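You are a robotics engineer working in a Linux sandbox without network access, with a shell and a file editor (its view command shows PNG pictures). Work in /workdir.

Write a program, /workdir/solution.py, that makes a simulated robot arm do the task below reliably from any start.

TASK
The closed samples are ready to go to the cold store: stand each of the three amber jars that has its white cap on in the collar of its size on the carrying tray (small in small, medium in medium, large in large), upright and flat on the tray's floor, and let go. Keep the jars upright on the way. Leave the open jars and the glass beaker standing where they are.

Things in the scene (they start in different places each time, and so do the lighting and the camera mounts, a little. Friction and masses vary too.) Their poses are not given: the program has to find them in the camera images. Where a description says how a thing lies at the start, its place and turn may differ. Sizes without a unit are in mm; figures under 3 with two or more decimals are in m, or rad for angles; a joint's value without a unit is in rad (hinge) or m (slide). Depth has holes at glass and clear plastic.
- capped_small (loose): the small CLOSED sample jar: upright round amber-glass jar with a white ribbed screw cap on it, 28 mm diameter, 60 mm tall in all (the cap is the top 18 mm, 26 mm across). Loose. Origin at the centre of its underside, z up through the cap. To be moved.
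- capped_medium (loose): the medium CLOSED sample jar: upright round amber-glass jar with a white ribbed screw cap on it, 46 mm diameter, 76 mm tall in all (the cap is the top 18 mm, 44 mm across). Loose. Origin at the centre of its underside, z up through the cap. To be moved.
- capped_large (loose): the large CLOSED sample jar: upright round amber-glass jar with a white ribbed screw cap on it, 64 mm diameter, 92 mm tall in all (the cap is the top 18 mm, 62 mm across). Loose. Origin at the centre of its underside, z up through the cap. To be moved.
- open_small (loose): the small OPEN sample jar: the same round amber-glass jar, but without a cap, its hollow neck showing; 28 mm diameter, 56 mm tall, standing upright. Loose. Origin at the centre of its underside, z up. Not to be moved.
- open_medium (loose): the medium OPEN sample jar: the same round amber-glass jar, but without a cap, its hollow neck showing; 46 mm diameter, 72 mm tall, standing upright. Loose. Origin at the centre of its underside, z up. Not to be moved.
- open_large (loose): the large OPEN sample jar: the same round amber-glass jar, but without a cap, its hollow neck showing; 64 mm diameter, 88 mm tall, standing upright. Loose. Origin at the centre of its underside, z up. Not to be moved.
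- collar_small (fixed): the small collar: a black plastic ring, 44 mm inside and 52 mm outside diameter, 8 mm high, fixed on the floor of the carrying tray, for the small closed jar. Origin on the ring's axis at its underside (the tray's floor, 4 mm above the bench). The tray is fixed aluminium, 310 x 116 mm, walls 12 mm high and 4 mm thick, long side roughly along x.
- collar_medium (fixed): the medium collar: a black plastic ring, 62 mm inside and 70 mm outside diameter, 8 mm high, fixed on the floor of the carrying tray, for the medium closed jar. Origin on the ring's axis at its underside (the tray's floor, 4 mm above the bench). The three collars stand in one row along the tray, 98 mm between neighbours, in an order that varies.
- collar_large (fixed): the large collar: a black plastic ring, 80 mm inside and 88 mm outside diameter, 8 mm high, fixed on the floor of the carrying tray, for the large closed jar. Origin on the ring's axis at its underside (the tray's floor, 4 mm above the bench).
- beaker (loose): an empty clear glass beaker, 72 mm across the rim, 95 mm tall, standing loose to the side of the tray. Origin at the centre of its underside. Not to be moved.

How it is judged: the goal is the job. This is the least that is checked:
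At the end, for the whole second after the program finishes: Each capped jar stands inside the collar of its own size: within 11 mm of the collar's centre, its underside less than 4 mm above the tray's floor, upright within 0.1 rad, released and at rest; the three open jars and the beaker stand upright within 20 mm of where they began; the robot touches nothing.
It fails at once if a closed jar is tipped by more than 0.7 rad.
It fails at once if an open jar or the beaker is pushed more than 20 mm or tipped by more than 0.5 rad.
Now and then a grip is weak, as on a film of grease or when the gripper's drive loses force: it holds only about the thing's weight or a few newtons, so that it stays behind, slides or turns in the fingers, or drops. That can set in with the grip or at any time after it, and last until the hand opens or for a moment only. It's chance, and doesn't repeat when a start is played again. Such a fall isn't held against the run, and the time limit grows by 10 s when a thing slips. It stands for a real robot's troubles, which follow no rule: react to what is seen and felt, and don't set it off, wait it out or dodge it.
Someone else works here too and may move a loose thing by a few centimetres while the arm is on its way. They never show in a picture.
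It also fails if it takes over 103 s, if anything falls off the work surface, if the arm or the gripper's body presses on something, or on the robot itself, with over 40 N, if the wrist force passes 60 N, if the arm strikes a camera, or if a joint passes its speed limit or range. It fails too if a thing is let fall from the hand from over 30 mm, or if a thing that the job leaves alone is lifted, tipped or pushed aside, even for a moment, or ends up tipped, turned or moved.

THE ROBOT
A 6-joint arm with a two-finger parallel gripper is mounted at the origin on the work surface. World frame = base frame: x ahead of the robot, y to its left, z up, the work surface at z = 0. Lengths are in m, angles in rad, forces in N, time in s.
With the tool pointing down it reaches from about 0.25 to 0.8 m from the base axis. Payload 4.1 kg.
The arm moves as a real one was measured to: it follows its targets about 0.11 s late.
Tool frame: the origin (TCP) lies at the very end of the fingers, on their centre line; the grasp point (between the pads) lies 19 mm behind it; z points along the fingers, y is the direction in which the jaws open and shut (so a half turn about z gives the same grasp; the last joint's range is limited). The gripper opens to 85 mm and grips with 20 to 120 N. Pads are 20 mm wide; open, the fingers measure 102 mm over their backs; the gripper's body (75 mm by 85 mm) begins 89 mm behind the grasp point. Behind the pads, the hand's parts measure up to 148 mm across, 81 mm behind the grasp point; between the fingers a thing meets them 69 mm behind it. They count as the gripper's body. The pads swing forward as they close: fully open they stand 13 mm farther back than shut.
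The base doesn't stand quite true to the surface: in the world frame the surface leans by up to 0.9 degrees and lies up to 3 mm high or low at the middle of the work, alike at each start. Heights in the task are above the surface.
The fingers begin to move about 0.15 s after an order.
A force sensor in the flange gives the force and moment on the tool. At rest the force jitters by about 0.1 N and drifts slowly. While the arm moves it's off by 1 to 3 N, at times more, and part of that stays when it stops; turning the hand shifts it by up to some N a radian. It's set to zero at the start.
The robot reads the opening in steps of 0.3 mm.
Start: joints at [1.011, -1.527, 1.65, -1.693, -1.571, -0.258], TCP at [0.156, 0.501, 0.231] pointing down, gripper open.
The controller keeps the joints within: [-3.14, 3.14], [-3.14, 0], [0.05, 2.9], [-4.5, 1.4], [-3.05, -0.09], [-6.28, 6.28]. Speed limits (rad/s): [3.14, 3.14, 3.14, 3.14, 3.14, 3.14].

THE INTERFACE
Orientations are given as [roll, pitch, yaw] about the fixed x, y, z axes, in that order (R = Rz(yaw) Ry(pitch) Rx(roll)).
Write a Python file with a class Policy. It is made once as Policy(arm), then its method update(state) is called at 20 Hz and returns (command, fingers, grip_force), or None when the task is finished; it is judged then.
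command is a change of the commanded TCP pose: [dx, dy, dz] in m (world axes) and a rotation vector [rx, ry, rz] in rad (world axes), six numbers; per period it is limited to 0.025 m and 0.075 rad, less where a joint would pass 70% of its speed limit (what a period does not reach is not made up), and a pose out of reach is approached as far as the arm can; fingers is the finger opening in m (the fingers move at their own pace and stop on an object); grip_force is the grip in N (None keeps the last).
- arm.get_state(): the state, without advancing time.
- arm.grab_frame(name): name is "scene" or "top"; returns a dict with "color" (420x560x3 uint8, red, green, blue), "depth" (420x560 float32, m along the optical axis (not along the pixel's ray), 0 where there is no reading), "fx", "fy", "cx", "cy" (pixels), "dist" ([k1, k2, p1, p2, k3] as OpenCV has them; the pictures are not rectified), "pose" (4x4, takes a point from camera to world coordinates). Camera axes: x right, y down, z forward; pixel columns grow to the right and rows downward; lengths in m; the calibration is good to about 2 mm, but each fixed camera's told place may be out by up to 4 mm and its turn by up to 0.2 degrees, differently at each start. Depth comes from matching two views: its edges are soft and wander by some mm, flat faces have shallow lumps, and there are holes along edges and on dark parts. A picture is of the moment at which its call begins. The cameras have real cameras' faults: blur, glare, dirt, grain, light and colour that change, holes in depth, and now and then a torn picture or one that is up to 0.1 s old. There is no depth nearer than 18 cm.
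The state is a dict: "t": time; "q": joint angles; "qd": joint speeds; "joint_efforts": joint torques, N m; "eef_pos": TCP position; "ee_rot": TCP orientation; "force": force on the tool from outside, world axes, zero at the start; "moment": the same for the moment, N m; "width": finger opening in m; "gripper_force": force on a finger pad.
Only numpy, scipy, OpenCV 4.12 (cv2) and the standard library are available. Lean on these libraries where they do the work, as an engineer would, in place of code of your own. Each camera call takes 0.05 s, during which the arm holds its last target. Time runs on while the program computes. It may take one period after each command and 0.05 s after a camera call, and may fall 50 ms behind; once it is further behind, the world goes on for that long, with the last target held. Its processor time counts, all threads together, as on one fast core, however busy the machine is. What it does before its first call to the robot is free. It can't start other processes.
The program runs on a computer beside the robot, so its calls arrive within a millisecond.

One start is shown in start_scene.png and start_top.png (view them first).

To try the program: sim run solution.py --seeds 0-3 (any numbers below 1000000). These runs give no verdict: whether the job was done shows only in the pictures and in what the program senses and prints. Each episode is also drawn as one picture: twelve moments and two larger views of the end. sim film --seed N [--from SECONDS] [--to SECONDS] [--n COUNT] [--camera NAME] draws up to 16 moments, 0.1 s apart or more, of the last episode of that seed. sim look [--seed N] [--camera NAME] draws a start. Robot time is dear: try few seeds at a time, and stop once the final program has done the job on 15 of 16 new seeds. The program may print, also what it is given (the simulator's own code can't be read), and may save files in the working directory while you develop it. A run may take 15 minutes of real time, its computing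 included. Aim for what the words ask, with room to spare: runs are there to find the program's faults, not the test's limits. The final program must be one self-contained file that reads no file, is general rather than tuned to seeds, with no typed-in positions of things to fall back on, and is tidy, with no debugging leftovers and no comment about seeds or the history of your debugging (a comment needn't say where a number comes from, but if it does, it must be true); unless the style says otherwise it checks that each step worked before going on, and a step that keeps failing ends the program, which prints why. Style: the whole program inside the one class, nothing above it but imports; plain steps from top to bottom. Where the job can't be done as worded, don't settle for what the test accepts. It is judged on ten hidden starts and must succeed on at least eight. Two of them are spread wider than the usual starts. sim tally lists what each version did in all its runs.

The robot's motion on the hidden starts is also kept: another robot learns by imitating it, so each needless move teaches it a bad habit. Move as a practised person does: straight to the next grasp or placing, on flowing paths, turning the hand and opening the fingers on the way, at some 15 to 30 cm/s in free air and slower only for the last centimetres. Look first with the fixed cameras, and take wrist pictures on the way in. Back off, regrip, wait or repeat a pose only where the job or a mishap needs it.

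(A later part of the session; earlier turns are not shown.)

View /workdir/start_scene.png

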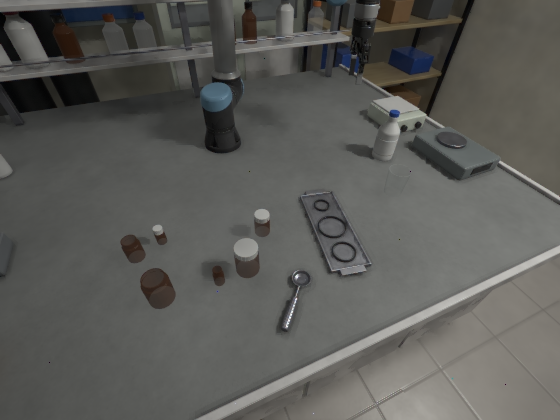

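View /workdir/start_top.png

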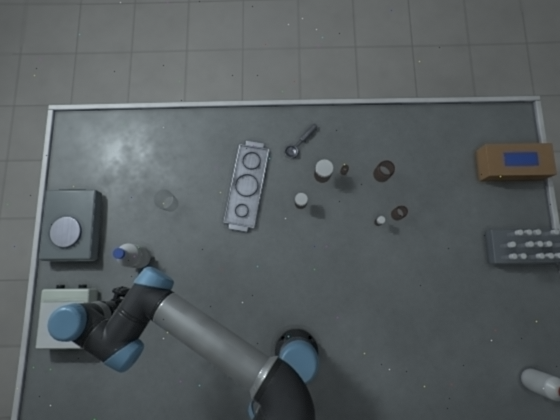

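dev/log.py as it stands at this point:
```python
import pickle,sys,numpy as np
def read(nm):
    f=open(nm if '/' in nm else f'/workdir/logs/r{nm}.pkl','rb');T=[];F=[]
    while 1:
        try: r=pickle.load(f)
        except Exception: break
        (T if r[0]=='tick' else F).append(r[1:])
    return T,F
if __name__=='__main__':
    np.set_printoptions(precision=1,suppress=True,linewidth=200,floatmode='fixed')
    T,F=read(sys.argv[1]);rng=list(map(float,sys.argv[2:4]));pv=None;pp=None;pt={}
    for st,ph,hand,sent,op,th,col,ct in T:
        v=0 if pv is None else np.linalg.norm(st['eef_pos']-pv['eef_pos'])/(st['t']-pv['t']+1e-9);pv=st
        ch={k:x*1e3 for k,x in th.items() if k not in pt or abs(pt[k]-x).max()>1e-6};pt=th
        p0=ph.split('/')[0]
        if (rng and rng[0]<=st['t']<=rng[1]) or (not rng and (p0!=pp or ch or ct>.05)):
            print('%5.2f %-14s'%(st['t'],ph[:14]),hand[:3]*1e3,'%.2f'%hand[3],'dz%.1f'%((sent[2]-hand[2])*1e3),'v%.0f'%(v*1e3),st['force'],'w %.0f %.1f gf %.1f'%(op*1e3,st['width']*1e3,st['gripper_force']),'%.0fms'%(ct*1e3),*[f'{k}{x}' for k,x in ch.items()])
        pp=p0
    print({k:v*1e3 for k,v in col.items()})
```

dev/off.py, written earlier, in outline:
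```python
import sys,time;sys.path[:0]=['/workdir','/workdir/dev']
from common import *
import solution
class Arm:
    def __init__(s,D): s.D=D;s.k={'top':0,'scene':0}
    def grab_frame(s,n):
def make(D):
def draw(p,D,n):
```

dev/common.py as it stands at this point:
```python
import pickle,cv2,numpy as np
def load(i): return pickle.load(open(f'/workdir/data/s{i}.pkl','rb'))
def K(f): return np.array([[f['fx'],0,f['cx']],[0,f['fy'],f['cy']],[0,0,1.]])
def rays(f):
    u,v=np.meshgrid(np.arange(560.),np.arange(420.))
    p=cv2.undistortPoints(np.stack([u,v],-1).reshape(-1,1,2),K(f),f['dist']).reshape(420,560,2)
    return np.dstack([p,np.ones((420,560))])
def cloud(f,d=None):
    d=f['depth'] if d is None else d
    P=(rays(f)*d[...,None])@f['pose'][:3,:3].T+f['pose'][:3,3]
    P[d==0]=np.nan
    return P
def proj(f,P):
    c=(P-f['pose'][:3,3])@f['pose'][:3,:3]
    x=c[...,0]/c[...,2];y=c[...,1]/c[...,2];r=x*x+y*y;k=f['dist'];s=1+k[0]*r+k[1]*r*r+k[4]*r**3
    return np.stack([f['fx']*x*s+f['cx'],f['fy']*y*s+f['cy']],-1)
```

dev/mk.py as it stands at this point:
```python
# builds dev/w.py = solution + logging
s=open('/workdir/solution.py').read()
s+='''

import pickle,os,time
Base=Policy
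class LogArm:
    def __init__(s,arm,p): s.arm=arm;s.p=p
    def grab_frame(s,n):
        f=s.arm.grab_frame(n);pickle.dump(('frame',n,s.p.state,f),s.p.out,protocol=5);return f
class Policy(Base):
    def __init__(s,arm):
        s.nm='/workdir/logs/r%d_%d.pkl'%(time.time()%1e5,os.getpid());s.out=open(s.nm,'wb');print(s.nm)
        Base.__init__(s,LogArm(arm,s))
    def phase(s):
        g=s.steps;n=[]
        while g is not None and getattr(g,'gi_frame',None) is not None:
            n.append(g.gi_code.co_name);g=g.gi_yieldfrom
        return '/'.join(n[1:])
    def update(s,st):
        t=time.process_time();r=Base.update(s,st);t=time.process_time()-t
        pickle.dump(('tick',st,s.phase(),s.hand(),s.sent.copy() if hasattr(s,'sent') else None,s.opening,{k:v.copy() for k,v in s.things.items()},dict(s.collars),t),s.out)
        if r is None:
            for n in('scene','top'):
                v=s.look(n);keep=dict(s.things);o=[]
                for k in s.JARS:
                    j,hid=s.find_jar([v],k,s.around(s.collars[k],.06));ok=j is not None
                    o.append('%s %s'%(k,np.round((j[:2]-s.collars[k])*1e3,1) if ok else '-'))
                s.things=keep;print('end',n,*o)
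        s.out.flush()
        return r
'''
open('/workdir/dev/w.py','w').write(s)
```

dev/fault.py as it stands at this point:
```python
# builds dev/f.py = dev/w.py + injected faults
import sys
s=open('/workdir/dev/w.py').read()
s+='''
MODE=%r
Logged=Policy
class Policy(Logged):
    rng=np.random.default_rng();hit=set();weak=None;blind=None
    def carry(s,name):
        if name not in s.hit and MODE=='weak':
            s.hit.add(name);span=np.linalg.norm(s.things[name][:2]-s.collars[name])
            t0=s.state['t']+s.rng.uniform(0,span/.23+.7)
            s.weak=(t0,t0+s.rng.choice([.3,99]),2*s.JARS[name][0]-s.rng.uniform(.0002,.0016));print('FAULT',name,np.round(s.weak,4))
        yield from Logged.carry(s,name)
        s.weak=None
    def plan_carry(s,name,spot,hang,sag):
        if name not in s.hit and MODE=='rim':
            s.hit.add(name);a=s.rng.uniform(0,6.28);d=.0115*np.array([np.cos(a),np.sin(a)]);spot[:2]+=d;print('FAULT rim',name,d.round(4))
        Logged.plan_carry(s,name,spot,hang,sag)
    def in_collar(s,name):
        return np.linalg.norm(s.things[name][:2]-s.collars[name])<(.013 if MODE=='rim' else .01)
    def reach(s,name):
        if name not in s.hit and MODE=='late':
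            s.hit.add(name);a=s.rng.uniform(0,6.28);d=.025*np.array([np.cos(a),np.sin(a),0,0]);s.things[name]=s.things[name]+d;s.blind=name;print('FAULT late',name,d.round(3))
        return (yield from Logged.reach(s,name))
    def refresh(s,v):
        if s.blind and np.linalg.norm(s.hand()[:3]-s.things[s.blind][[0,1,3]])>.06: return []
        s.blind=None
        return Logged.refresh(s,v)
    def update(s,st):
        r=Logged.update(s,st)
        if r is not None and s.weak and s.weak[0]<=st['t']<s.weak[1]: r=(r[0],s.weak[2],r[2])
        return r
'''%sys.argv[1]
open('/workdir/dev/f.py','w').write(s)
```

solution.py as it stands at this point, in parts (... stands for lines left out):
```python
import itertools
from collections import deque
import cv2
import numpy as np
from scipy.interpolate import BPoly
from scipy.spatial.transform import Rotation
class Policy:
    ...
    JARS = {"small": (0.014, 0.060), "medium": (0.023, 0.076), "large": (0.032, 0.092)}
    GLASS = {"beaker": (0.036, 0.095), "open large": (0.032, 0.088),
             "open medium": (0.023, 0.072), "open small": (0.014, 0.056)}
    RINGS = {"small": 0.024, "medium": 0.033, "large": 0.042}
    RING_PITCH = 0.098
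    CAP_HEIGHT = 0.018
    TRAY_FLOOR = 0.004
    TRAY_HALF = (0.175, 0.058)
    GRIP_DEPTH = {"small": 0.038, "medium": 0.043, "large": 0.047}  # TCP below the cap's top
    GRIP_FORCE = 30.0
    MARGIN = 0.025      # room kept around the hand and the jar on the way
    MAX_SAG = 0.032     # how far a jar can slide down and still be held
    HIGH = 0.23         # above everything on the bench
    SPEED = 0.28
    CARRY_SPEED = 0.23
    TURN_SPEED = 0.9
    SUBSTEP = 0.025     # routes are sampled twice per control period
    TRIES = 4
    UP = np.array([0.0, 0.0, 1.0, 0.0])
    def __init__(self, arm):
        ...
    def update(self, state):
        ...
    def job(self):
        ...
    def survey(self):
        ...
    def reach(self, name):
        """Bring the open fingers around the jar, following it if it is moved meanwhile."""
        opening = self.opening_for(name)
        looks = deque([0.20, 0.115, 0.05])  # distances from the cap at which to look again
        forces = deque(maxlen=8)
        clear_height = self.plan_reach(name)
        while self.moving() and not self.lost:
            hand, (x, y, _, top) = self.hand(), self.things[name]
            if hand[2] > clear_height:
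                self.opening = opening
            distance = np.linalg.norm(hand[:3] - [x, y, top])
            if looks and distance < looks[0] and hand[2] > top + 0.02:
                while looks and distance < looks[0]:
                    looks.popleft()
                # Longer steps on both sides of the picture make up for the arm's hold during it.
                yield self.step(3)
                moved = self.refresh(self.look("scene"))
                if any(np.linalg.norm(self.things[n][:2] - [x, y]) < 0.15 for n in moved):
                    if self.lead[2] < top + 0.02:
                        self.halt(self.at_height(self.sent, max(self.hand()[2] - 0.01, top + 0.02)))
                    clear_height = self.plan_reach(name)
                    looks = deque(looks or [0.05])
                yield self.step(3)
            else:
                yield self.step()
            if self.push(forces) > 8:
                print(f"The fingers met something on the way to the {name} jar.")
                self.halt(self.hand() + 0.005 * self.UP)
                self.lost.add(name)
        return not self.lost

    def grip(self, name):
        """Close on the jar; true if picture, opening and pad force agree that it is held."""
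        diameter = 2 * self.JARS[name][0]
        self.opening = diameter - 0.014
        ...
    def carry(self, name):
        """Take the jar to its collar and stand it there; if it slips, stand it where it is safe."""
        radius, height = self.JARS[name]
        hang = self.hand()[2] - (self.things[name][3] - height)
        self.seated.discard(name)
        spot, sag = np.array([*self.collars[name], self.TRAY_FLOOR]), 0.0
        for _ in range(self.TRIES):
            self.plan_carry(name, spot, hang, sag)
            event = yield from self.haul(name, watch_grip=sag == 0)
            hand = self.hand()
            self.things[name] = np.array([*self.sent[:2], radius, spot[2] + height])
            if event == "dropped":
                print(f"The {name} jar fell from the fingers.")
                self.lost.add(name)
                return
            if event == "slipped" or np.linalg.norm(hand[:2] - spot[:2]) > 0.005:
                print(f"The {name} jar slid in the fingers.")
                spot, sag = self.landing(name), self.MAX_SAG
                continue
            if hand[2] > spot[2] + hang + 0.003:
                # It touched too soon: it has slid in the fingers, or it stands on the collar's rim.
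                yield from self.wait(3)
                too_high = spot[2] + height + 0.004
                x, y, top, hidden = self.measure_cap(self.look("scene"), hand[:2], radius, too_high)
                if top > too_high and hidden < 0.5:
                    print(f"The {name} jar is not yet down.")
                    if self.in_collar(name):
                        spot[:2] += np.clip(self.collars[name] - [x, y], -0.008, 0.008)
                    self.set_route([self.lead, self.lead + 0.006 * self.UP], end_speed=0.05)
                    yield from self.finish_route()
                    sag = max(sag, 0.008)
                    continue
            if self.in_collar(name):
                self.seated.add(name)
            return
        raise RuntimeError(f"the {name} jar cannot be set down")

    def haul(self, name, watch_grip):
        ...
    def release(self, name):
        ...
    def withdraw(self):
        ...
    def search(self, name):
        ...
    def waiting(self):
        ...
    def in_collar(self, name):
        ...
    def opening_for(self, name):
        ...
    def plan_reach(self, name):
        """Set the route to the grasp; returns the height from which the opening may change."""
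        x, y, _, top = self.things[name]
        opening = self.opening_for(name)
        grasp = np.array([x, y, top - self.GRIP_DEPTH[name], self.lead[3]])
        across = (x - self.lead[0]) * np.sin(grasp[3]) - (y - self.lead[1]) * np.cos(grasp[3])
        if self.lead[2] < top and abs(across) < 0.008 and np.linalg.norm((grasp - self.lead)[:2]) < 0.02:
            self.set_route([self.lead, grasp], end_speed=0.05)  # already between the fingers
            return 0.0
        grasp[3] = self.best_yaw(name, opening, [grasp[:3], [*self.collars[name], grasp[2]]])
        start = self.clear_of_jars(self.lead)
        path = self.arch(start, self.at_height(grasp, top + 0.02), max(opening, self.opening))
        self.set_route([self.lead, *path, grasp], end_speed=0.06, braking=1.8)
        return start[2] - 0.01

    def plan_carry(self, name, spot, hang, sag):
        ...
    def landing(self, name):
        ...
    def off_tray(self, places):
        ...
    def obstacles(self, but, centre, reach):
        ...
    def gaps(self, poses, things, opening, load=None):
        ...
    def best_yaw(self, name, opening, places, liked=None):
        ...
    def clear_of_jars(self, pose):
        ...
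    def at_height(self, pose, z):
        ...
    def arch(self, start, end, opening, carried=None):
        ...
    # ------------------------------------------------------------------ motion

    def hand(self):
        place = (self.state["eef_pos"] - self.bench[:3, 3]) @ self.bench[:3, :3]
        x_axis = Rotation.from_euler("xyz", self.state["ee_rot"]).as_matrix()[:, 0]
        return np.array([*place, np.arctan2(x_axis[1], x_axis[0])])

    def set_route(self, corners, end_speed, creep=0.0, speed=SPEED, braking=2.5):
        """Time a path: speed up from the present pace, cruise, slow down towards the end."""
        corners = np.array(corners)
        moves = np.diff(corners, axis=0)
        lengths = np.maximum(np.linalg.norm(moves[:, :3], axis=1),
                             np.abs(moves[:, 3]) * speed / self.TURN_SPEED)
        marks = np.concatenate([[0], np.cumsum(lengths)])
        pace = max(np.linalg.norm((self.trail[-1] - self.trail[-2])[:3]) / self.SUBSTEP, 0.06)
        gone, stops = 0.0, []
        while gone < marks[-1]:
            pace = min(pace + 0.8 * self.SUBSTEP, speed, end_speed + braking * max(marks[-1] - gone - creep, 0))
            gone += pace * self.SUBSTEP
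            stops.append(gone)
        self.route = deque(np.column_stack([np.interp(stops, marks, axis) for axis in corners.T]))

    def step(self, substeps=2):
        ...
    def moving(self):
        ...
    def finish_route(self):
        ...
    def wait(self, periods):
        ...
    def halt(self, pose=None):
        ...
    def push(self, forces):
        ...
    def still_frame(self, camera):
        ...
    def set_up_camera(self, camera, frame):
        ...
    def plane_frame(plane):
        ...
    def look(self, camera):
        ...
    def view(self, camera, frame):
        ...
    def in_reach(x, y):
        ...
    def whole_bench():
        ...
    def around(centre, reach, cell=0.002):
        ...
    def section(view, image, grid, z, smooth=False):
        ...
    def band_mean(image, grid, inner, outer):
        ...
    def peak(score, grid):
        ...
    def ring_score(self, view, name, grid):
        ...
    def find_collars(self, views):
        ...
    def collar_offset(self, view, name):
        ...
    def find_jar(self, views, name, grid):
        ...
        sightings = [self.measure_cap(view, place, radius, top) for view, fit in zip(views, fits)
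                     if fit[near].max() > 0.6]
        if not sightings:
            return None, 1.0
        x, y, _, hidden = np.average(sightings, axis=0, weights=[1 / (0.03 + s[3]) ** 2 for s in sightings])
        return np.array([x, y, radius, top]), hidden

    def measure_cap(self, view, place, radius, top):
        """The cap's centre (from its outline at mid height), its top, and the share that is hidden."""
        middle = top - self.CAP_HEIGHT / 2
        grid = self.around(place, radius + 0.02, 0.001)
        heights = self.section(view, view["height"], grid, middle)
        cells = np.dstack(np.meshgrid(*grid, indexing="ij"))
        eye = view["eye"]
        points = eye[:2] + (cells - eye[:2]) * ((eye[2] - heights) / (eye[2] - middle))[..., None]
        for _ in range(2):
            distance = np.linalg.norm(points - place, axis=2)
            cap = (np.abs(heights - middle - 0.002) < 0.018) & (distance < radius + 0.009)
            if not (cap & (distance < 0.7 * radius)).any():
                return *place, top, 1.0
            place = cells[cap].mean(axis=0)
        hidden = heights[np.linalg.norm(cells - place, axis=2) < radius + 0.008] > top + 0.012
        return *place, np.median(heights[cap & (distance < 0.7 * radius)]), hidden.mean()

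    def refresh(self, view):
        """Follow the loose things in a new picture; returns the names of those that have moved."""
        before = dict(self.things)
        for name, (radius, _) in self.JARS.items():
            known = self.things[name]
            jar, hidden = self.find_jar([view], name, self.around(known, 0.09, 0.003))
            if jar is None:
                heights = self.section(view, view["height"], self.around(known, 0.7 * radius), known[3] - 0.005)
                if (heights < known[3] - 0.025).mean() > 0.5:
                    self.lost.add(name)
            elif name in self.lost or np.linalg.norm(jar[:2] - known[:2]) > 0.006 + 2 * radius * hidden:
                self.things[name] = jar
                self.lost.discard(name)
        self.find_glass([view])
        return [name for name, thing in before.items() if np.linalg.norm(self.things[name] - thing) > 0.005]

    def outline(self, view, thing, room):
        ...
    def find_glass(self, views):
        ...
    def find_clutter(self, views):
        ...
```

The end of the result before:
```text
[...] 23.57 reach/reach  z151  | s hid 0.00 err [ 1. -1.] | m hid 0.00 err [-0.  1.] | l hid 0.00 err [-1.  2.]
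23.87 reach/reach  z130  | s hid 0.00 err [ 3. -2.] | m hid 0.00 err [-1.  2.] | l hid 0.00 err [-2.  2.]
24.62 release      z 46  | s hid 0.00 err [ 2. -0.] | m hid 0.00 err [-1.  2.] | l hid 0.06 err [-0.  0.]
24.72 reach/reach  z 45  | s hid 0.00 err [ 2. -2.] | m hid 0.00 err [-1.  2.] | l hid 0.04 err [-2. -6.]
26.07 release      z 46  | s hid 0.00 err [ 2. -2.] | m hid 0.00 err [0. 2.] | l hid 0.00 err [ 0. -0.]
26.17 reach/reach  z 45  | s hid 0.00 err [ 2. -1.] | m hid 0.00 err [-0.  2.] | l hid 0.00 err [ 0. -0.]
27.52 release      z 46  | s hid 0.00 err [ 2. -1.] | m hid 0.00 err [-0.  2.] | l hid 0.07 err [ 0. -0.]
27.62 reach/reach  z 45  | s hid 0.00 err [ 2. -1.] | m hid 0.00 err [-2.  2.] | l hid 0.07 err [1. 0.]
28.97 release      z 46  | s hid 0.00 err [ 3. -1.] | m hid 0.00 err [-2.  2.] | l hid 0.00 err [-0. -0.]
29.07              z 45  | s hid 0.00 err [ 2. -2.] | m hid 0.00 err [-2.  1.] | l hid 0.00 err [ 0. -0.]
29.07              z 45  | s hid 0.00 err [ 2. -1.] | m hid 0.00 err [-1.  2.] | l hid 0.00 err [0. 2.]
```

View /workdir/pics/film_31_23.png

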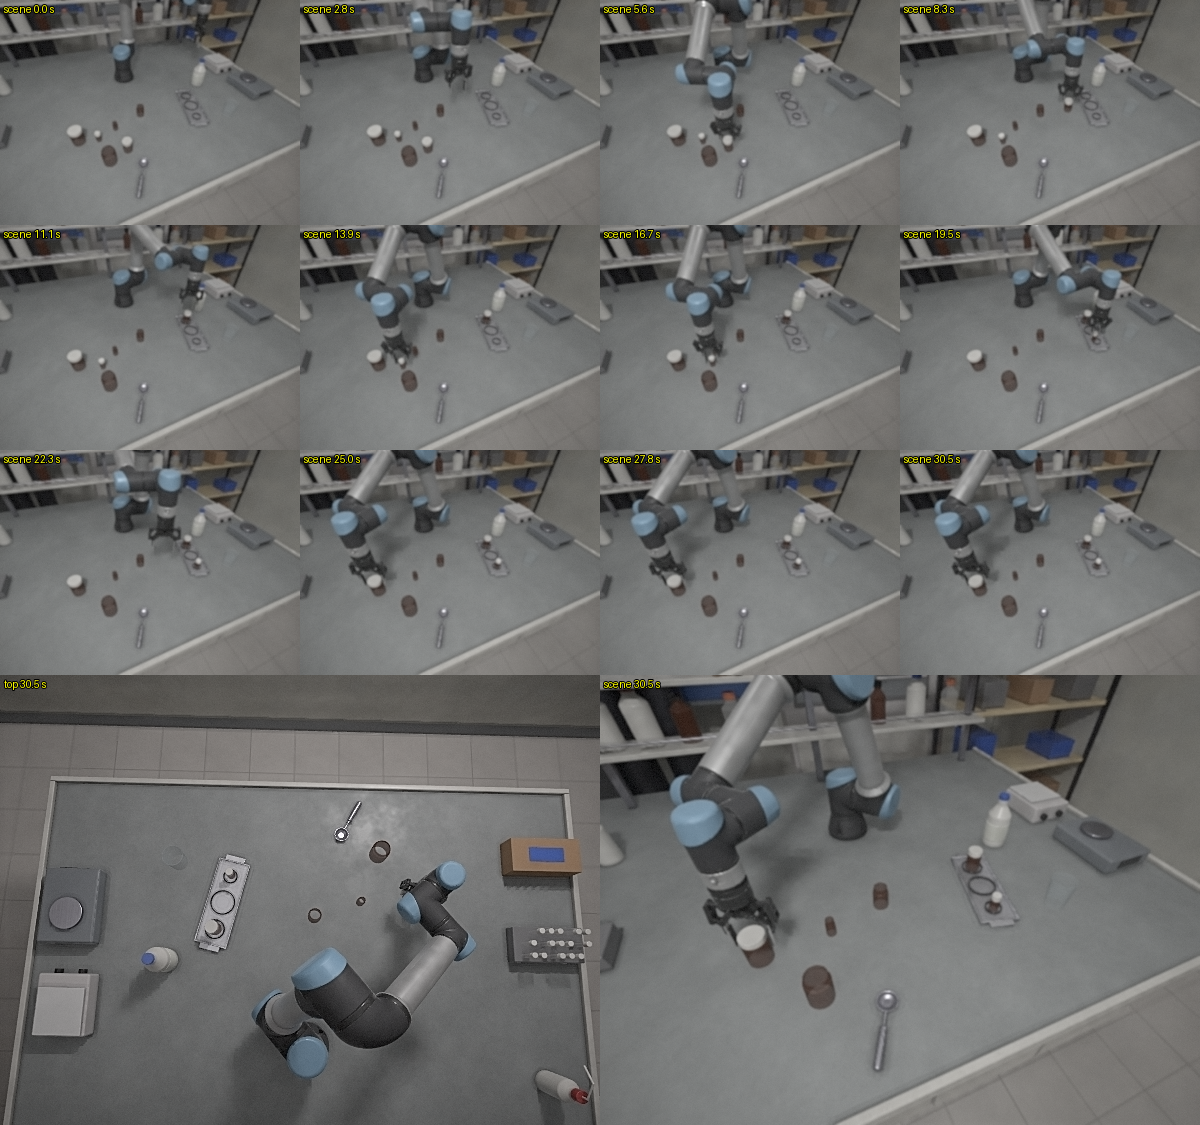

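```bash
cd /workdir; cat > dev/v3.py <<'E'
import sys;sys.path[:0]=['/workdir','/workdir/dev']
from log import *;from off import make
import cv2
out=[]
for nm,k,ts in (('17123_30241','large',(24.62,24.72,26.07,27.52)),('17123_30236','small',(7.76,8.21,8.31,9.11))):
    T,F=read(nm);p=make({'top':[f[2] for f in F[:3]],'scene':[f[2] for f in F[3:6]],'state':F[0][1]});row=[]
    for n,st,f in F[6:]:
        if min(abs(st['t']-t) for t in ts)>.011: continue
        v=p.view(n,f);p.state=st;h=p.hand();g=p.around(h,.07,.001);H=p.JARS[k][1]
        z=p.section(v,v['height'],g,H-.009);im=cv2.applyColorMap(np.clip((np.nan_to_num(z)-H+.04)/.08*255,0,255).astype(np.uint8),cv2.COLORMAP_TURBO);im[np.isnan(z)]=0
        c=cv2.cvtColor(p.section(v,v['grey'],g,H-.009,True),cv2.COLOR_GRAY2BGR)
        row.append(cv2.resize(np.vstack([c,im]),None,fx=2.5,fy=2.5,interpolation=cv2.INTER_NEAREST))
    out.append(np.hstack(row))
cv2.imwrite('pics/v.png',np.vstack(out))
E
python3 dev/v3.py
```

View /workdir/pics/v.png

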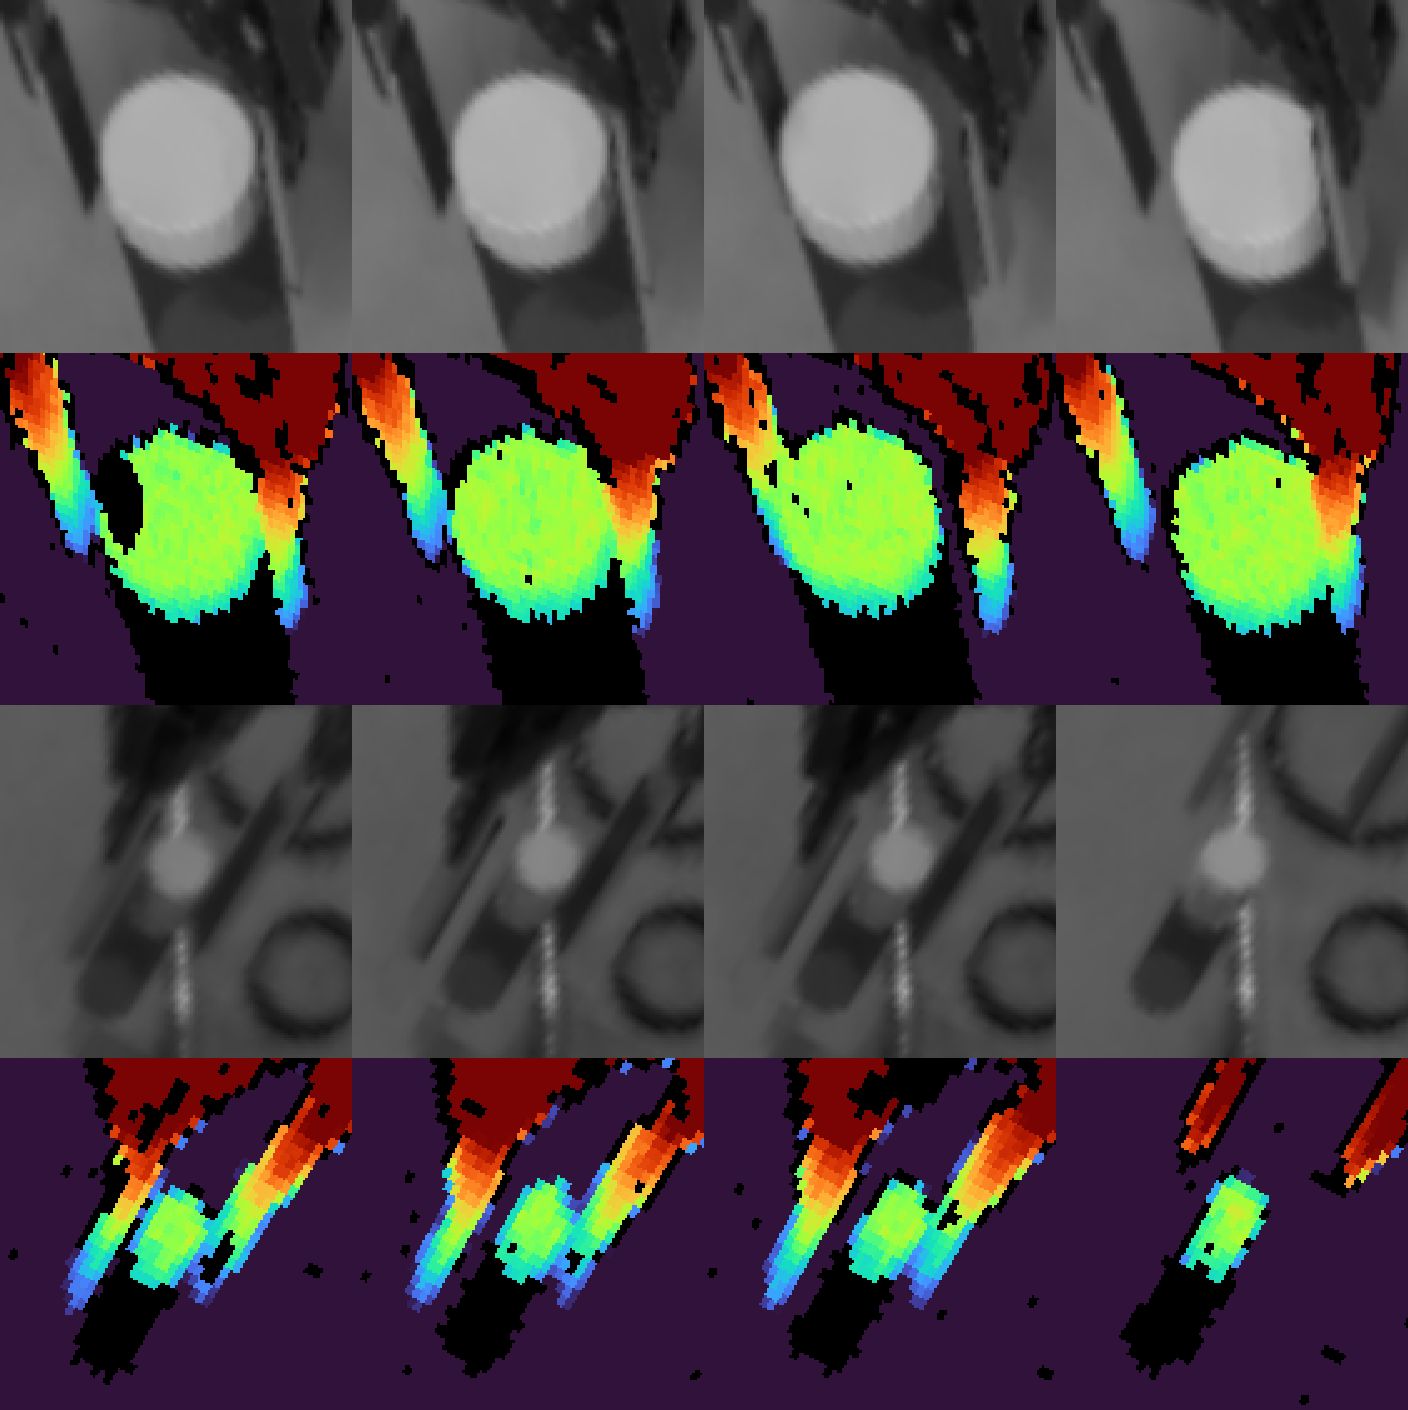

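```bash
cd /workdir; cp solution.py dev/sol_centroid.py; python3 - <<'E'
s=open('solution.py').read()
a=s.index("    def measure_cap(");b=s.index("    def refresh(")
s=s[:a]+'''    def measure_cap(self, view, place, radius, top):
        """Fit the cap's outline, laid onto its mid height: its centre, its top, the share hidden."""
        middle = top - self.CAP_HEIGHT / 2
        slant = (view["eye"][:2] - place) / (view["eye"][2] - middle) * self.CAP_HEIGHT / 2
        reach = radius + np.linalg.norm(slant) + 0.003
        offsets = np.dstack(np.meshgrid(*self.around((0, 0), reach, 0.001), indexing="ij"))
        along = np.clip(offsets @ slant / (slant @ slant + 1e-9), -1, 1)
        inside = radius - np.linalg.norm(offsets - along[..., None] * slant, axis=2)
        shape = np.clip(0.5 + inside / 0.006, 0, 1).astype(np.float32)

        # Holes and things in front of the cap speak neither for nor against it.
        grid = self.around(place, reach + 0.012, 0.001)
        heights = self.section(view, view["height"], grid, middle)
        cap = np.abs(heights - middle - 0.002) < 0.018
        evidence = cap.astype(np.float32) - (heights < middle - 0.025)
        score = cv2.matchTemplate(evidence, shape, cv2.TM_CCORR) / shape.sum()
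        row, column = np.round(np.argwhere(score > score.max() - 0.02).mean(axis=0)).astype(int)
        seen = heights[row:row + len(shape), column:column + len(shape)]
        lid = seen[(np.linalg.norm(offsets + slant, axis=2) < 0.7 * radius) & (np.abs(seen - top) < 0.015)]
        hidden = (seen[shape > 0] > top + 0.012).mean() if len(lid) else 1.0
        centre = grid[0][row + len(shape) // 2], grid[1][column + len(shape) // 2]
        return *centre, np.median(lid) if len(lid) else top, hidden

'''+s[b:]
open('solution.py','w').write(s)
E
cat > dev/ev.py <<'E'
import sys,glob,time;sys.path[:0]=['/workdir','/workdir/dev']
from log import *;from off import Arm
import solution,sol_centroid,p1lib,cv2
from common import load
np.set_printoptions(precision=1,suppress=True,linewidth=200)
def mk(M,D):
    p=M.Policy(Arm(D));p.state=D['state'];p.survey();return p
def colour(p,v,k,place,top):
    r=p.JARS[k][0]-.001;g=p.around(place,r+.016,.0005);im=p.section(v,v['grey'],g,top,True)
    sc=p.band_mean(im,g,r-.003,r-.001)-p.band_mean(im,g,r+.001,r+.003);sc[np.hypot(g[0][:,None]-place[0],g[1]-place[1])>.008]=-99
    return p.peak(sc,g)[0]
for M in(sol_centroid,solution):
    E={}
    for i in range(16):
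        D=load(i);p=mk(M,D)
        for n in('top','scene'):
            for f in D[n]:
                v=p.view(n,f)
                for k in p.JARS:
                    j,h=p.find_jar([v],k,p.around(p.things[k],.09,.003))
                    if j is None: print('miss',i,n,k);continue
                    E.setdefault((n,k),[]).append(j[:2]-colour(p,v,k,j[:2],j[3]))
    for k in E: e=np.array(E[k])*1e3;print(M.__name__,k,np.median(e,0),e.std(0),abs(e).max(0))
    R={'near':[],'far':[]};miss=0;t=0;c=0
    for nm in glob.glob('logs/*.pkl'):
        if '16950654' in nm or '16598886' in nm: continue
        T,F=read(nm);p=mk(M,{'top':[f[2] for f in F[:3]],'scene':[f[2] for f in F[3:6]],'state':F[0][1]});ref0={k:p.things[k].copy() for k in p.JARS}
        for n,st,f in F[6:]:
            if n!='scene':continue
            tk=[x for x in T if x[0]['t']==st['t']][0];v=p.view(n,f)
            for k in p.JARS:
                ref=tk[5][k]
                if np.linalg.norm(ref[:2]-ref0[k][:2])<.012: ref=ref0[k]
                t0=time.process_time();j,h=p.find_jar([v],k,p.around(ref,.09,.003));t+=time.process_time()-t0;c+=1
                if j is None: miss+=1;continue
                near=np.linalg.norm(tk[2][:2]-ref[:2])<.03 and tk[2][2]<ref[3]+.015
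                e=np.linalg.norm(j[:2]-ref[:2])*1e3
                R['near' if near else 'far'].append((e,h,p.JARS[k][0]))
    for k,r in R.items():
        r=np.array(r);print(k,len(r),'pct',np.percentile(r[:,0],[50,90,99,100]),'worst',[(round(a,1),round(b,2)) for a,b,_ in r[np.argsort(-r[:,0])[:10]].tolist()])
    print('miss',miss,'ms',t/c*1e3)
E
OMP_NUM_THREADS=1 python3 dev/ev.py
```

```text
miss 4 top small
miss 14 top small
sol_centroid ('top', 'small') [ 0.5 -0.5] [1.2 1.5] [6.  4.5]
sol_centroid ('top', 'medium') [ 0.5 -0.5] [1.1 1.1] [3.5 2.5]
sol_centroid ('top', 'large') [ 0.2 -1. ] [0.9 1.1] [3. 3.]
sol_centroid ('scene', 'small') [-0.5  0. ] [0.8 0.8] [2.5 2. ]
sol_centroid ('scene', 'medium') [-1.  -0.5] [0.7 0.5] [2.5 2. ]
sol_centroid ('scene', 'large') [-1.  -0.5] [1.4 0.8] [7.5 4.5]
near 83 pct [ 2.   4.5 10.1 10.3] worst [(10.3, 0.07), (10.1, 0.06), (10.1, 0.07), (8.9, 0.01), (8.7, 0.0), (4.8, 0.01), (4.6, 0.0), (4.5, 0.0), (4.5, 0.01), (4.4, 0.0)]
far 478 pct [ 1.8  3.5  8.7 18.3] worst [(18.3, 0.0), (17.9, 0.0), (17.4, 0.0), (10.9, 0.23), (8.9, 0.19), (8.7, 0.21), (7.6, 0.04), (5.3, 0.04), (5.1, 0.02), (4.7, 0.0)]
miss 15 ms 3.1919982986111495
miss 14 top small
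solution ('top', 'small') [-1.  1.] [1.5 1.4] [5. 4.]
solution ('top', 'medium') [-1.  1.] [1.3 1.2] [4.  3.5]
solution ('top', 'large') [-1.  1.] [1.1 1.4] [3.5 4. ]
solution ('scene', 'small') [2. 0.] [1.  0.6] [4.  1.5]
solution ('scene', 'medium') [ 0.5 -1. ] [0.8 0.7] [2.5 2.5]
solution ('scene', 'large') [ 0.5 -1. ] [0.9 0.6] [4. 2.]
near 83 pct [2.2 4.4 9.1 9.1] worst [(9.1, 0.05), (9.1, 0.05), (7.1, 0.0), (7.1, 0.0), (7.1, 0.03), (5.4, 0.0), (4.5, 0.0), (4.5, 0.0), (4.5, 0.0), (4.2, 0.0)]
far 478 pct [ 2.1  4.   6.3 20.1] worst [(20.1, 0.0), (19.2, 0.0), (19.2, 0.0), (6.7, 0.0), (6.4, 0.0), (6.3, 0.0), (6.3, 0.0), (6.3, 0.0), (5.8, 0.0), (5.8, 0.0)]
miss 15 ms 3.3630587829861383
```

```bash
cd /workdir; cp solution.py dev/keep.py; sed -i 's/for M in(sol_centroid,solution):/for M in(solution,):/' dev/ev.py
for v in "0.7 + inside / 0.006" "0.5 + inside / 0.012" "0.8 + inside / 0.010"; do echo "== $v"; sed "s|0.5 + inside / 0.006|$v|; s|np.linalg.norm(slant) + 0.003|np.linalg.norm(slant) + 0.008|" dev/keep.py > solution.py; OMP_NUM_THREADS=1 python3 dev/ev.py | cut -c1-230; done; cp dev/keep.py solution.py
```

```text
== 0.7 + inside / 0.006
miss 13 top small
miss 14 top small
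solution ('top', 'small') [-1.5  1.3] [1.6 1.5] [5.  4.5]
solution ('top', 'medium') [-2.   1.5] [1.3 1.2] [5.  4.5]
solution ('top', 'large') [-1.5  1.5] [1.2 1.5] [5.  5.5]
solution ('scene', 'small') [ 3.  -0.5] [1.  0.6] [6.  1.5]
solution ('scene', 'medium') [ 1.5 -1. ] [0.9 0.9] [4.  3.5]
solution ('scene', 'large') [ 1.5 -1. ] [1.  0.7] [6.  2.5]
near 83 pct [ 3.  5. 10. 10.] worst [(10.0, 0.06), (10.0, 0.06), (8.2, 0.04), (7.2, 0.0), (6.7, 0.0), (5.8, 0.0), (5.8, 0.0), (5.1, 0.0), (5.0, 0.0), (5.0, 0.0)]
far 478 pct [ 2.2  5.   7.6 20.6] worst [(20.6, 0.0), (20.6, 0.0), (20.6, 0.0), (7.8, 0.0), (7.6, 0.0), (7.6, 0.0), (7.2, 0.0), (7.2, 0.0), (7.1, 0.0), (6.7, 0.0)]
miss 15 ms 3.6091784201389205
== 0.5 + inside / 0.012
miss 13 top small
miss 13 top small
miss 14 top small
solution ('top', 'small') [-1.  1.] [1.4 1.3] [4.  3.5]
solution ('top', 'medium') [-2.  1.] [1.2 1.1] [4. 4.]
solution ('top', 'large') [-1.5  1.5] [1.1 1.3] [4. 4.]
solution ('scene', 'small') [ 2.5 -0.5] [0.9 0.7] [4.5 2. ]
solution ('scene', 'medium') [ 1.5 -1. ] [0.8 0.9] [3.5 3. ]
solution ('scene', 'large') [ 1.5 -1. ] [1.  0.7] [4.5 2.5]
near 83 pct [ 3.   4.2  9.2 10. ] worst [(10.0, 0.08), (9.1, 0.07), (7.2, 0.0), (7.2, 0.0), (7.1, 0.05), (6.7, 0.0), (5.4, 0.0), (4.5, 0.0), (4.2, 0.0), (4.1, 0.0)]
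far 478 pct [ 2.2  4.2  7.2 20.6] worst [(20.6, 0.0), (20.1, 0.0), (20.1, 0.0), (7.6, 0.0), (7.2, 0.0), (7.2, 0.0), (6.7, 0.0), (6.7, 0.0), (6.7, 0.0), (6.7, 0.0)]
miss 15 ms 3.428990225694447
== 0.8 + inside / 0.010
miss 4 top small
miss 14 top small
solution ('top', 'small') [-2.   1.5] [1.5 1.3] [5. 4.]
solution ('top', 'medium') [-3.5  2. ] [1.6 1.4] [6.  5.5]
solution ('top', 'large') [-3.  3.] [1.3 1.8] [5.5 6.5]
solution ('scene', 'small') [ 5.  -0.5] [1.1 1.1] [7.5 2.5]
solution ('scene', 'medium') [ 3.5 -1. ] [1.1 1.3] [5.5 5. ]
solution ('scene', 'large') [ 3.5 -1. ] [1.2 1.1] [7.  3.5]
near 83 pct [ 4.5  6.9 10.4 11.2] worst [(11.2, 0.08), (10.2, 0.07), (9.5, 0.02), (9.4, 0.0), (9.2, 0.07), (8.2, 0.02), (7.1, 0.02), (7.0, 0.0), (7.0, 0.09), (6.7, 0.02)]
far 478 pct [ 4.   7.1 10.  22.4] worst [(22.4, 0.0), (21.5, 0.0), (21.5, 0.0), (10.3, 0.0), (10.0, 0.0), (10.0, 0.0), (10.0, 0.0), (9.4, 0.0), (9.2, 0.0), (8.9, 0.0)]
miss 15 ms 3.5332707621527746
```

```bash
cd /workdir; for v in "0.33 + inside / 0.006" "0.25 + inside / 0.008" "0.0 + inside / 0.006"; do echo "== $v"; sed "s|0.5 + inside / 0.006|$v|" dev/keep.py > solution.py; OMP_NUM_THREADS=1 python3 dev/ev.py | cut -c1-230; done; cp dev/keep.py solution.py
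```

```text
== 0.33 + inside / 0.006
solution ('top', 'small') [-0.5  0.5] [1.4 1.6] [5.  4.5]
solution ('top', 'medium') [-0.5  0.5] [1.3 1.1] [3.5 3. ]
solution ('top', 'large') [-0.5  0.5] [1.  1.2] [3.  3.5]
solution ('scene', 'small') [1. 0.] [0.9 0.7] [2.5 1.5]
solution ('scene', 'medium') [ 0. -1.] [0.7 0.7] [2. 2.]
solution ('scene', 'large') [ 0. -1.] [0.9 0.6] [4.5 2. ]
near 83 pct [2.  4.1 8.1 8.1] worst [(8.1, 0.04), (8.1, 0.04), (7.1, 0.0), (7.1, 0.0), (5.1, 0.0), (5.1, 0.0), (5.1, 0.0), (5.0, 0.01), (4.1, 0.0), (4.1, 0.0)]
far 478 pct [ 2.   3.6  5.8 19.2] worst [(19.2, 0.0), (19.2, 0.0), (19.2, 0.0), (6.1, 0.0), (5.8, 0.0), (5.8, 0.0), (5.4, 0.0), (5.4, 0.0), (5.4, 0.0), (5.1, 0.0)]
miss 15 ms 3.4181189409722483
== 0.25 + inside / 0.008
miss 12 top small
solution ('top', 'small') [-0.5  0.5] [1.3 1.6] [5.5 4.5]
solution ('top', 'medium') [-0.5  0.5] [1.2 1.1] [3.  2.5]
solution ('top', 'large') [-0.5  0. ] [1.  1.1] [3.  2.5]
solution ('scene', 'small') [0.5 0. ] [0.8 0.7] [2.5 1.5]
solution ('scene', 'medium') [-0.5 -1. ] [0.6 0.7] [1.5 2. ]
solution ('scene', 'large') [ 0. -1.] [0.9 0.6] [4.5 2. ]
near 83 pct [2.  4.1 8.1 8.1] worst [(8.1, 0.04), (8.1, 0.04), (7.1, 0.0), (7.1, 0.0), (6.0, 0.02), (5.1, 0.0), (5.1, 0.0), (4.1, 0.0), (4.1, 0.0), (4.1, 0.0)]
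far 478 pct [ 2.   3.2  5.2 19.2] worst [(19.2, 0.0), (19.2, 0.0), (19.2, 0.0), (5.4, 0.0), (5.4, 0.0), (5.1, 0.0), (5.1, 0.0), (5.1, 0.0), (5.1, 0.0), (5.1, 0.0)]
miss 15 ms 3.2634678802083306
== 0.0 + inside / 0.006
miss 14 top small
solution ('top', 'small') [0.5 0. ] [1.2 1.6] [5.5 4. ]
solution ('top', 'medium') [-0.2  0. ] [1.1 1.1] [3. 2.]
solution ('top', 'large') [0. 0.] [0.9 1.1] [2.5 3. ]
solution ('scene', 'small') [0. 0.] [0.7 0.8] [2.5 2. ]
solution ('scene', 'medium') [-0.5 -1. ] [0.7 0.6] [2. 2.]
solution ('scene', 'large') [-0.5 -1. ] [0.9 0.6] [3. 2.]
near 83 pct [2.2 4.1 7.9 8.5] worst [(8.5, 0.0), (7.8, 0.0), (7.0, 0.03), (7.0, 0.03), (6.1, 0.0), (6.0, 0.01), (5.1, 0.0), (4.5, 0.0), (4.1, 0.0), (4.1, 0.0)]
far 478 pct [ 2.   3.2  5.1 18.4] worst [(18.4, 0.0), (18.4, 0.0), (17.5, 0.0), (5.1, 0.0), (5.1, 0.0), (5.1, 0.0), (4.5, 0.0), (4.5, 0.0), (4.5, 0.0), (4.5, 0.0)]
miss 15 ms 3.3857467361111793
```

```bash
cd /workdir; python3 - <<'E'
s=open('solution.py').read()
def rep(a,b):
    global s
    assert s.count(a)==1,(s.count(a),a)
    s=s.replace(a,b)
rep("0.5 + inside / 0.006","inside / 0.006")
rep("reach = radius + np.linalg.norm(slant) + 0.003","reach = radius + np.linalg.norm(slant)")
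rep('''                    self.lost.add(name)
            elif name in self.lost or np.linalg.norm(jar[:2] - known[:2]) > 0.006 + 2 * radius * hidden:
''','''                    self.lost.add(name)
                continue
            along, across = self.in_hand_axes(jar[:2] - known[:2])
            if self.flanked(known):
                across *= 0.4  # the fingers blur the cap's outline on their sides
            if name in self.lost or np.hypot(along, across) > 0.008 + radius * hidden:
''')
rep('''        across = (x - self.lead[0]) * np.sin(grasp[3]) - (y - self.lead[1]) * np.cos(grasp[3])
        if self.lead[2] < top and abs(across) < 0.008 and np.linalg.norm((grasp - self.lead)[:2]) < 0.02:
            self.set_route([self.lead, grasp], end_speed=0.05)  # already between the fingers
''','''        _, across = self.in_hand_axes((grasp - self.lead)[:2])
        if self.flanked(self.things[name]) and self.lead[2] < top and abs(across) < 0.008:
            self.set_route([self.lead, grasp], end_speed=0.05)
''')
rep('''    def set_route(''','''    def in_hand_axes(self, shift):
        """A level shift split into its parts along the pads and across the jaws."""
        cos, sin = np.cos(self.sent[3]), np.sin(self.sent[3])
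        return shift[0] * cos + shift[1] * sin, shift[0] * sin - shift[1] * cos

    def flanked(self, jar):
        hand = self.hand()
        return hand[2] < jar[3] and np.linalg.norm(hand[:2] - jar[:2]) < 0.02

    def set_route(''')
open('solution.py','w').write(s)
E
sed -i 's/s.rng.uniform(.0002,.0016)/s.rng.uniform(-.0007,.0001)/' dev/fault.py
python3 dev/mk.py; python3 dev/fault.py weak; sim run dev/f.py --seeds 23-26;  python3 dev/fault.py late; sim run dev/f.py --seeds 27-28; python3 dev/fault.py rim; sim run dev/f.py --seeds 29-30; sim tally
```

```text
seed 23: ran (35.58 s, 0.23 s of it while the program computed)
  peaks (forces smoothed over 0.04 s; joint_speed as a share of its limit): {'wrist_N': 31.62, 'joint_speed': 0.22}; upsets: ['capped_small was moved 27 mm at 3.3 s']
  printed:
    /workdir/logs/r17398_6768.pkl
    FAULT medium [6.8004 7.1004 0.0463]
    The medium jar slid in the fingers.
    FAULT small [15.4416 15.7416  0.0283]
    The small jar slid in the fingers.
    The small jar slid in the fingers.
    FAULT large [28.8731 29.1731  0.0645]
    The large jar slid in the fingers.
    All three jars stand in their collars.
    end scene small [ 4. -2.] medium - large [-1.  0.]
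    end top small [ 4. -7.] medium - large -
seed 24: ran (34.37 s, 0.22 s of it while the program computed)
  peaks (forces smoothed over 0.04 s; joint_speed as a share of its limit): {'wrist_N': 18.94, 'joint_speed': 0.25}; upsets: ['capped_small was moved 35 mm at 3.3 s']
  printed:
    /workdir/logs/r17398_6769.pkl
    FAULT medium [4.868100e+00 1.038681e+02 4.610000e-02]
    The medium jar slid in the fingers.
    FAULT large [1.424550e+01 1.132455e+02 6.400000e-02]
    The large jar slid in the fingers.
    FAULT small [27.0465 27.3465  0.028 ]
    The small jar slid in the fingers.
    All three jars stand in their collars.
    end scene small [0. 2.] medium [ 5. -2.] large [-1.  1.]
    end top small - medium [ 5. -5.] large [-2. -1.]
seed 25: ran (28.02 s, 0.22 s of it while the program computed)
  peaks (forces smoothed over 0.04 s; joint_speed as a share of its limit): {'wrist_N': 22.7, 'joint_speed': 0.23}
  printed:
    /workdir/logs/r17398_6771.pkl
    FAULT large [6.219500e+00 1.052195e+02 6.420000e-02]
    The large jar slid in the fingers.
    FAULT medium [11.7642 12.0642  0.0465]
    The medium jar slid in the fingers.
    FAULT small [21.0282 21.3282  0.0281]
    The small jar slid in the fingers.
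    The small jar fell from the fingers.
    All three jars stand in their collars.
    end scene small [ 0. -4.] medium [ 0. -3.] large -
    end top small - medium - large -
seed 26: ran (17.54 s, 0.19 s of it while the program computed)
  peaks (forces smoothed over 0.04 s; joint_speed as a share of its limit): {'wrist_N': 38.77, 'joint_speed': 0.25}
  printed:
    /workdir/logs/r17398_6773.pkl
    FAULT medium [5.131  5.431  0.0464]
    The medium jar slid in the fingers.
    FAULT small [1.077860e+01 1.097786e+02 2.840000e-02]
    The small jar slid in the fingers.
    Stopped at 16.0 s: the small jar is nowhere seen standing
    end scene small - medium [-1.  1.] large -
    end top small - medium [2. 1.] large -
seed 23 drawn, picture: /workdir/pics/film_35_23.png
seed 24 drawn, picture: /workdir/pics/film_35_24.png
seed 25 drawn, picture: /workdir/pics/film_35_25.png
seed 26 drawn, picture: /workdir/pics/film_35_26.png
4 run
seed 27: ran (23.06 s, 0.21 s of it while the program computed)
  peaks (forces smoothed over 0.04 s; joint_speed as a share of its limit): {'wrist_N': 12.79, 'joint_speed': 0.22}; upsets: ['capped_small was moved 32 mm at 2.9 s']
  printed:
    /workdir/logs/r17459_15110.pkl
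    FAULT late large [-0.022  0.012  0.     0.   ]
    FAULT late small [-0.021  0.013  0.     0.   ]
    FAULT late medium [ 0.022 -0.012  0.     0.   ]
    All three jars stand in their collars.
    end scene small [-2.  1.] medium [-1. -1.] large -
    end top small [ 3. -3.] medium - large [ 0. -3.]
seed 28: ran (29.22 s, 0.22 s of it while the program computed)
  peaks (forces smoothed over 0.04 s; joint_speed as a share of its limit): {'wrist_N': 11.03, 'joint_speed': 0.23}
  printed:
    /workdir/logs/r17459_15111.pkl
    FAULT late medium [ 0.015 -0.02   0.     0.   ]
    FAULT late large [-0.025  0.001  0.     0.   ]
    FAULT late small [-0.006  0.024  0.     0.   ]
    All three jars stand in their collars.
    end scene small [3. 2.] medium [-1. -1.] large [-1.  1.]
    end top small - medium - large [ 4. -2.]
seed 27 drawn, picture: /workdir/pics/film_37_27.png
seed 28 drawn, picture: /workdir/pics/film_37_28.png
2 run
seed 29: ran (27.55 s, 0.2 s of it while the program computed)
  peaks (forces smoothed over 0.04 s; joint_speed as a share of its limit): {'wrist_N': 23.39, 'joint_speed': 0.29}
  printed:
    /workdir/logs/r17502_19258.pkl
    FAULT rim large [-0.0103  0.0051]
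    The large jar is not yet down.
    FAULT rim small [-0.0115 -0.0001]
    The small jar is not yet down.
    FAULT rim medium [0.0115 0.0006]
    The medium jar is not yet down.
    All three jars stand in their collars.
    end scene small [-4. -4.] medium [ 4. -2.] large [-3. -2.]
    end top small [-2. -4.] medium - large -
seed 30: ran (28.85 s, 0.2 s of it while the program computed)
  peaks (forces smoothed over 0.04 s; joint_speed as a share of its limit): {'wrist_N': 21.75, 'joint_speed': 0.29}
  printed:
    /workdir/logs/r17502_19259.pkl
    FAULT rim small [-0.0111  0.003 ]
    The small jar is not yet down.
    FAULT rim large [-0.001   0.0115]
    The large jar is not yet down.
    FAULT rim medium [0.0081 0.0082]
    The medium jar is not yet down.
    All three jars stand in their collars.
    end scene small [-3. -2.] medium [1. 0.] large [3. 3.]
    end top small [-3. -7.] medium - large [ 3. -1.]
seed 29 drawn, picture: /workdir/pics/film_39_29.png
seed 30 drawn, picture: /workdir/pics/film_39_30.png
2 run
version 1, dev/cap.py: 16 runs, on seeds 0-15; peak wrist force 0 N, highest fall 0 mm, largest shift of a thing to be left alone 0 mm
version 2, dev/e1.py: 1 runs, on seeds 2; peak wrist force 25 N, highest fall 0 mm, largest shift of a thing to be left alone 0 mm
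version 3, dev/w.py: 4 runs, on seeds 0-3; peak wrist force 14 N, highest fall 8 mm, largest shift of a thing to be left alone 11 mm
version 4, dev/w.py: 6 runs, on seeds 4-9; peak wrist force 16 N, highest fall 0 mm, largest shift of a thing to be left alone 0 mm
version 5, dev/f.py: 4 runs, on seeds 20-23; peak wrist force 22 N, highest fall 0 mm, largest shift of a thing to be left alone 0 mm
version 6, dev/f.py: 4 runs, on seeds 23-26; peak wrist force 39 N, highest fall 24 mm, largest shift of a thing to be left alone 0 mm
version 7, dev/f.py: 2 runs, on seeds 27-28; peak wrist force 13 N, highest fall 0 mm, largest shift of a thing to be left alone 0 mm
version 8, dev/f.py: 2 runs, on seeds 29-30; peak wrist force 23 N, highest fall 0 mm, largest shift of a thing to be left alone 0 mm
The program as it stands hasn't run.
```

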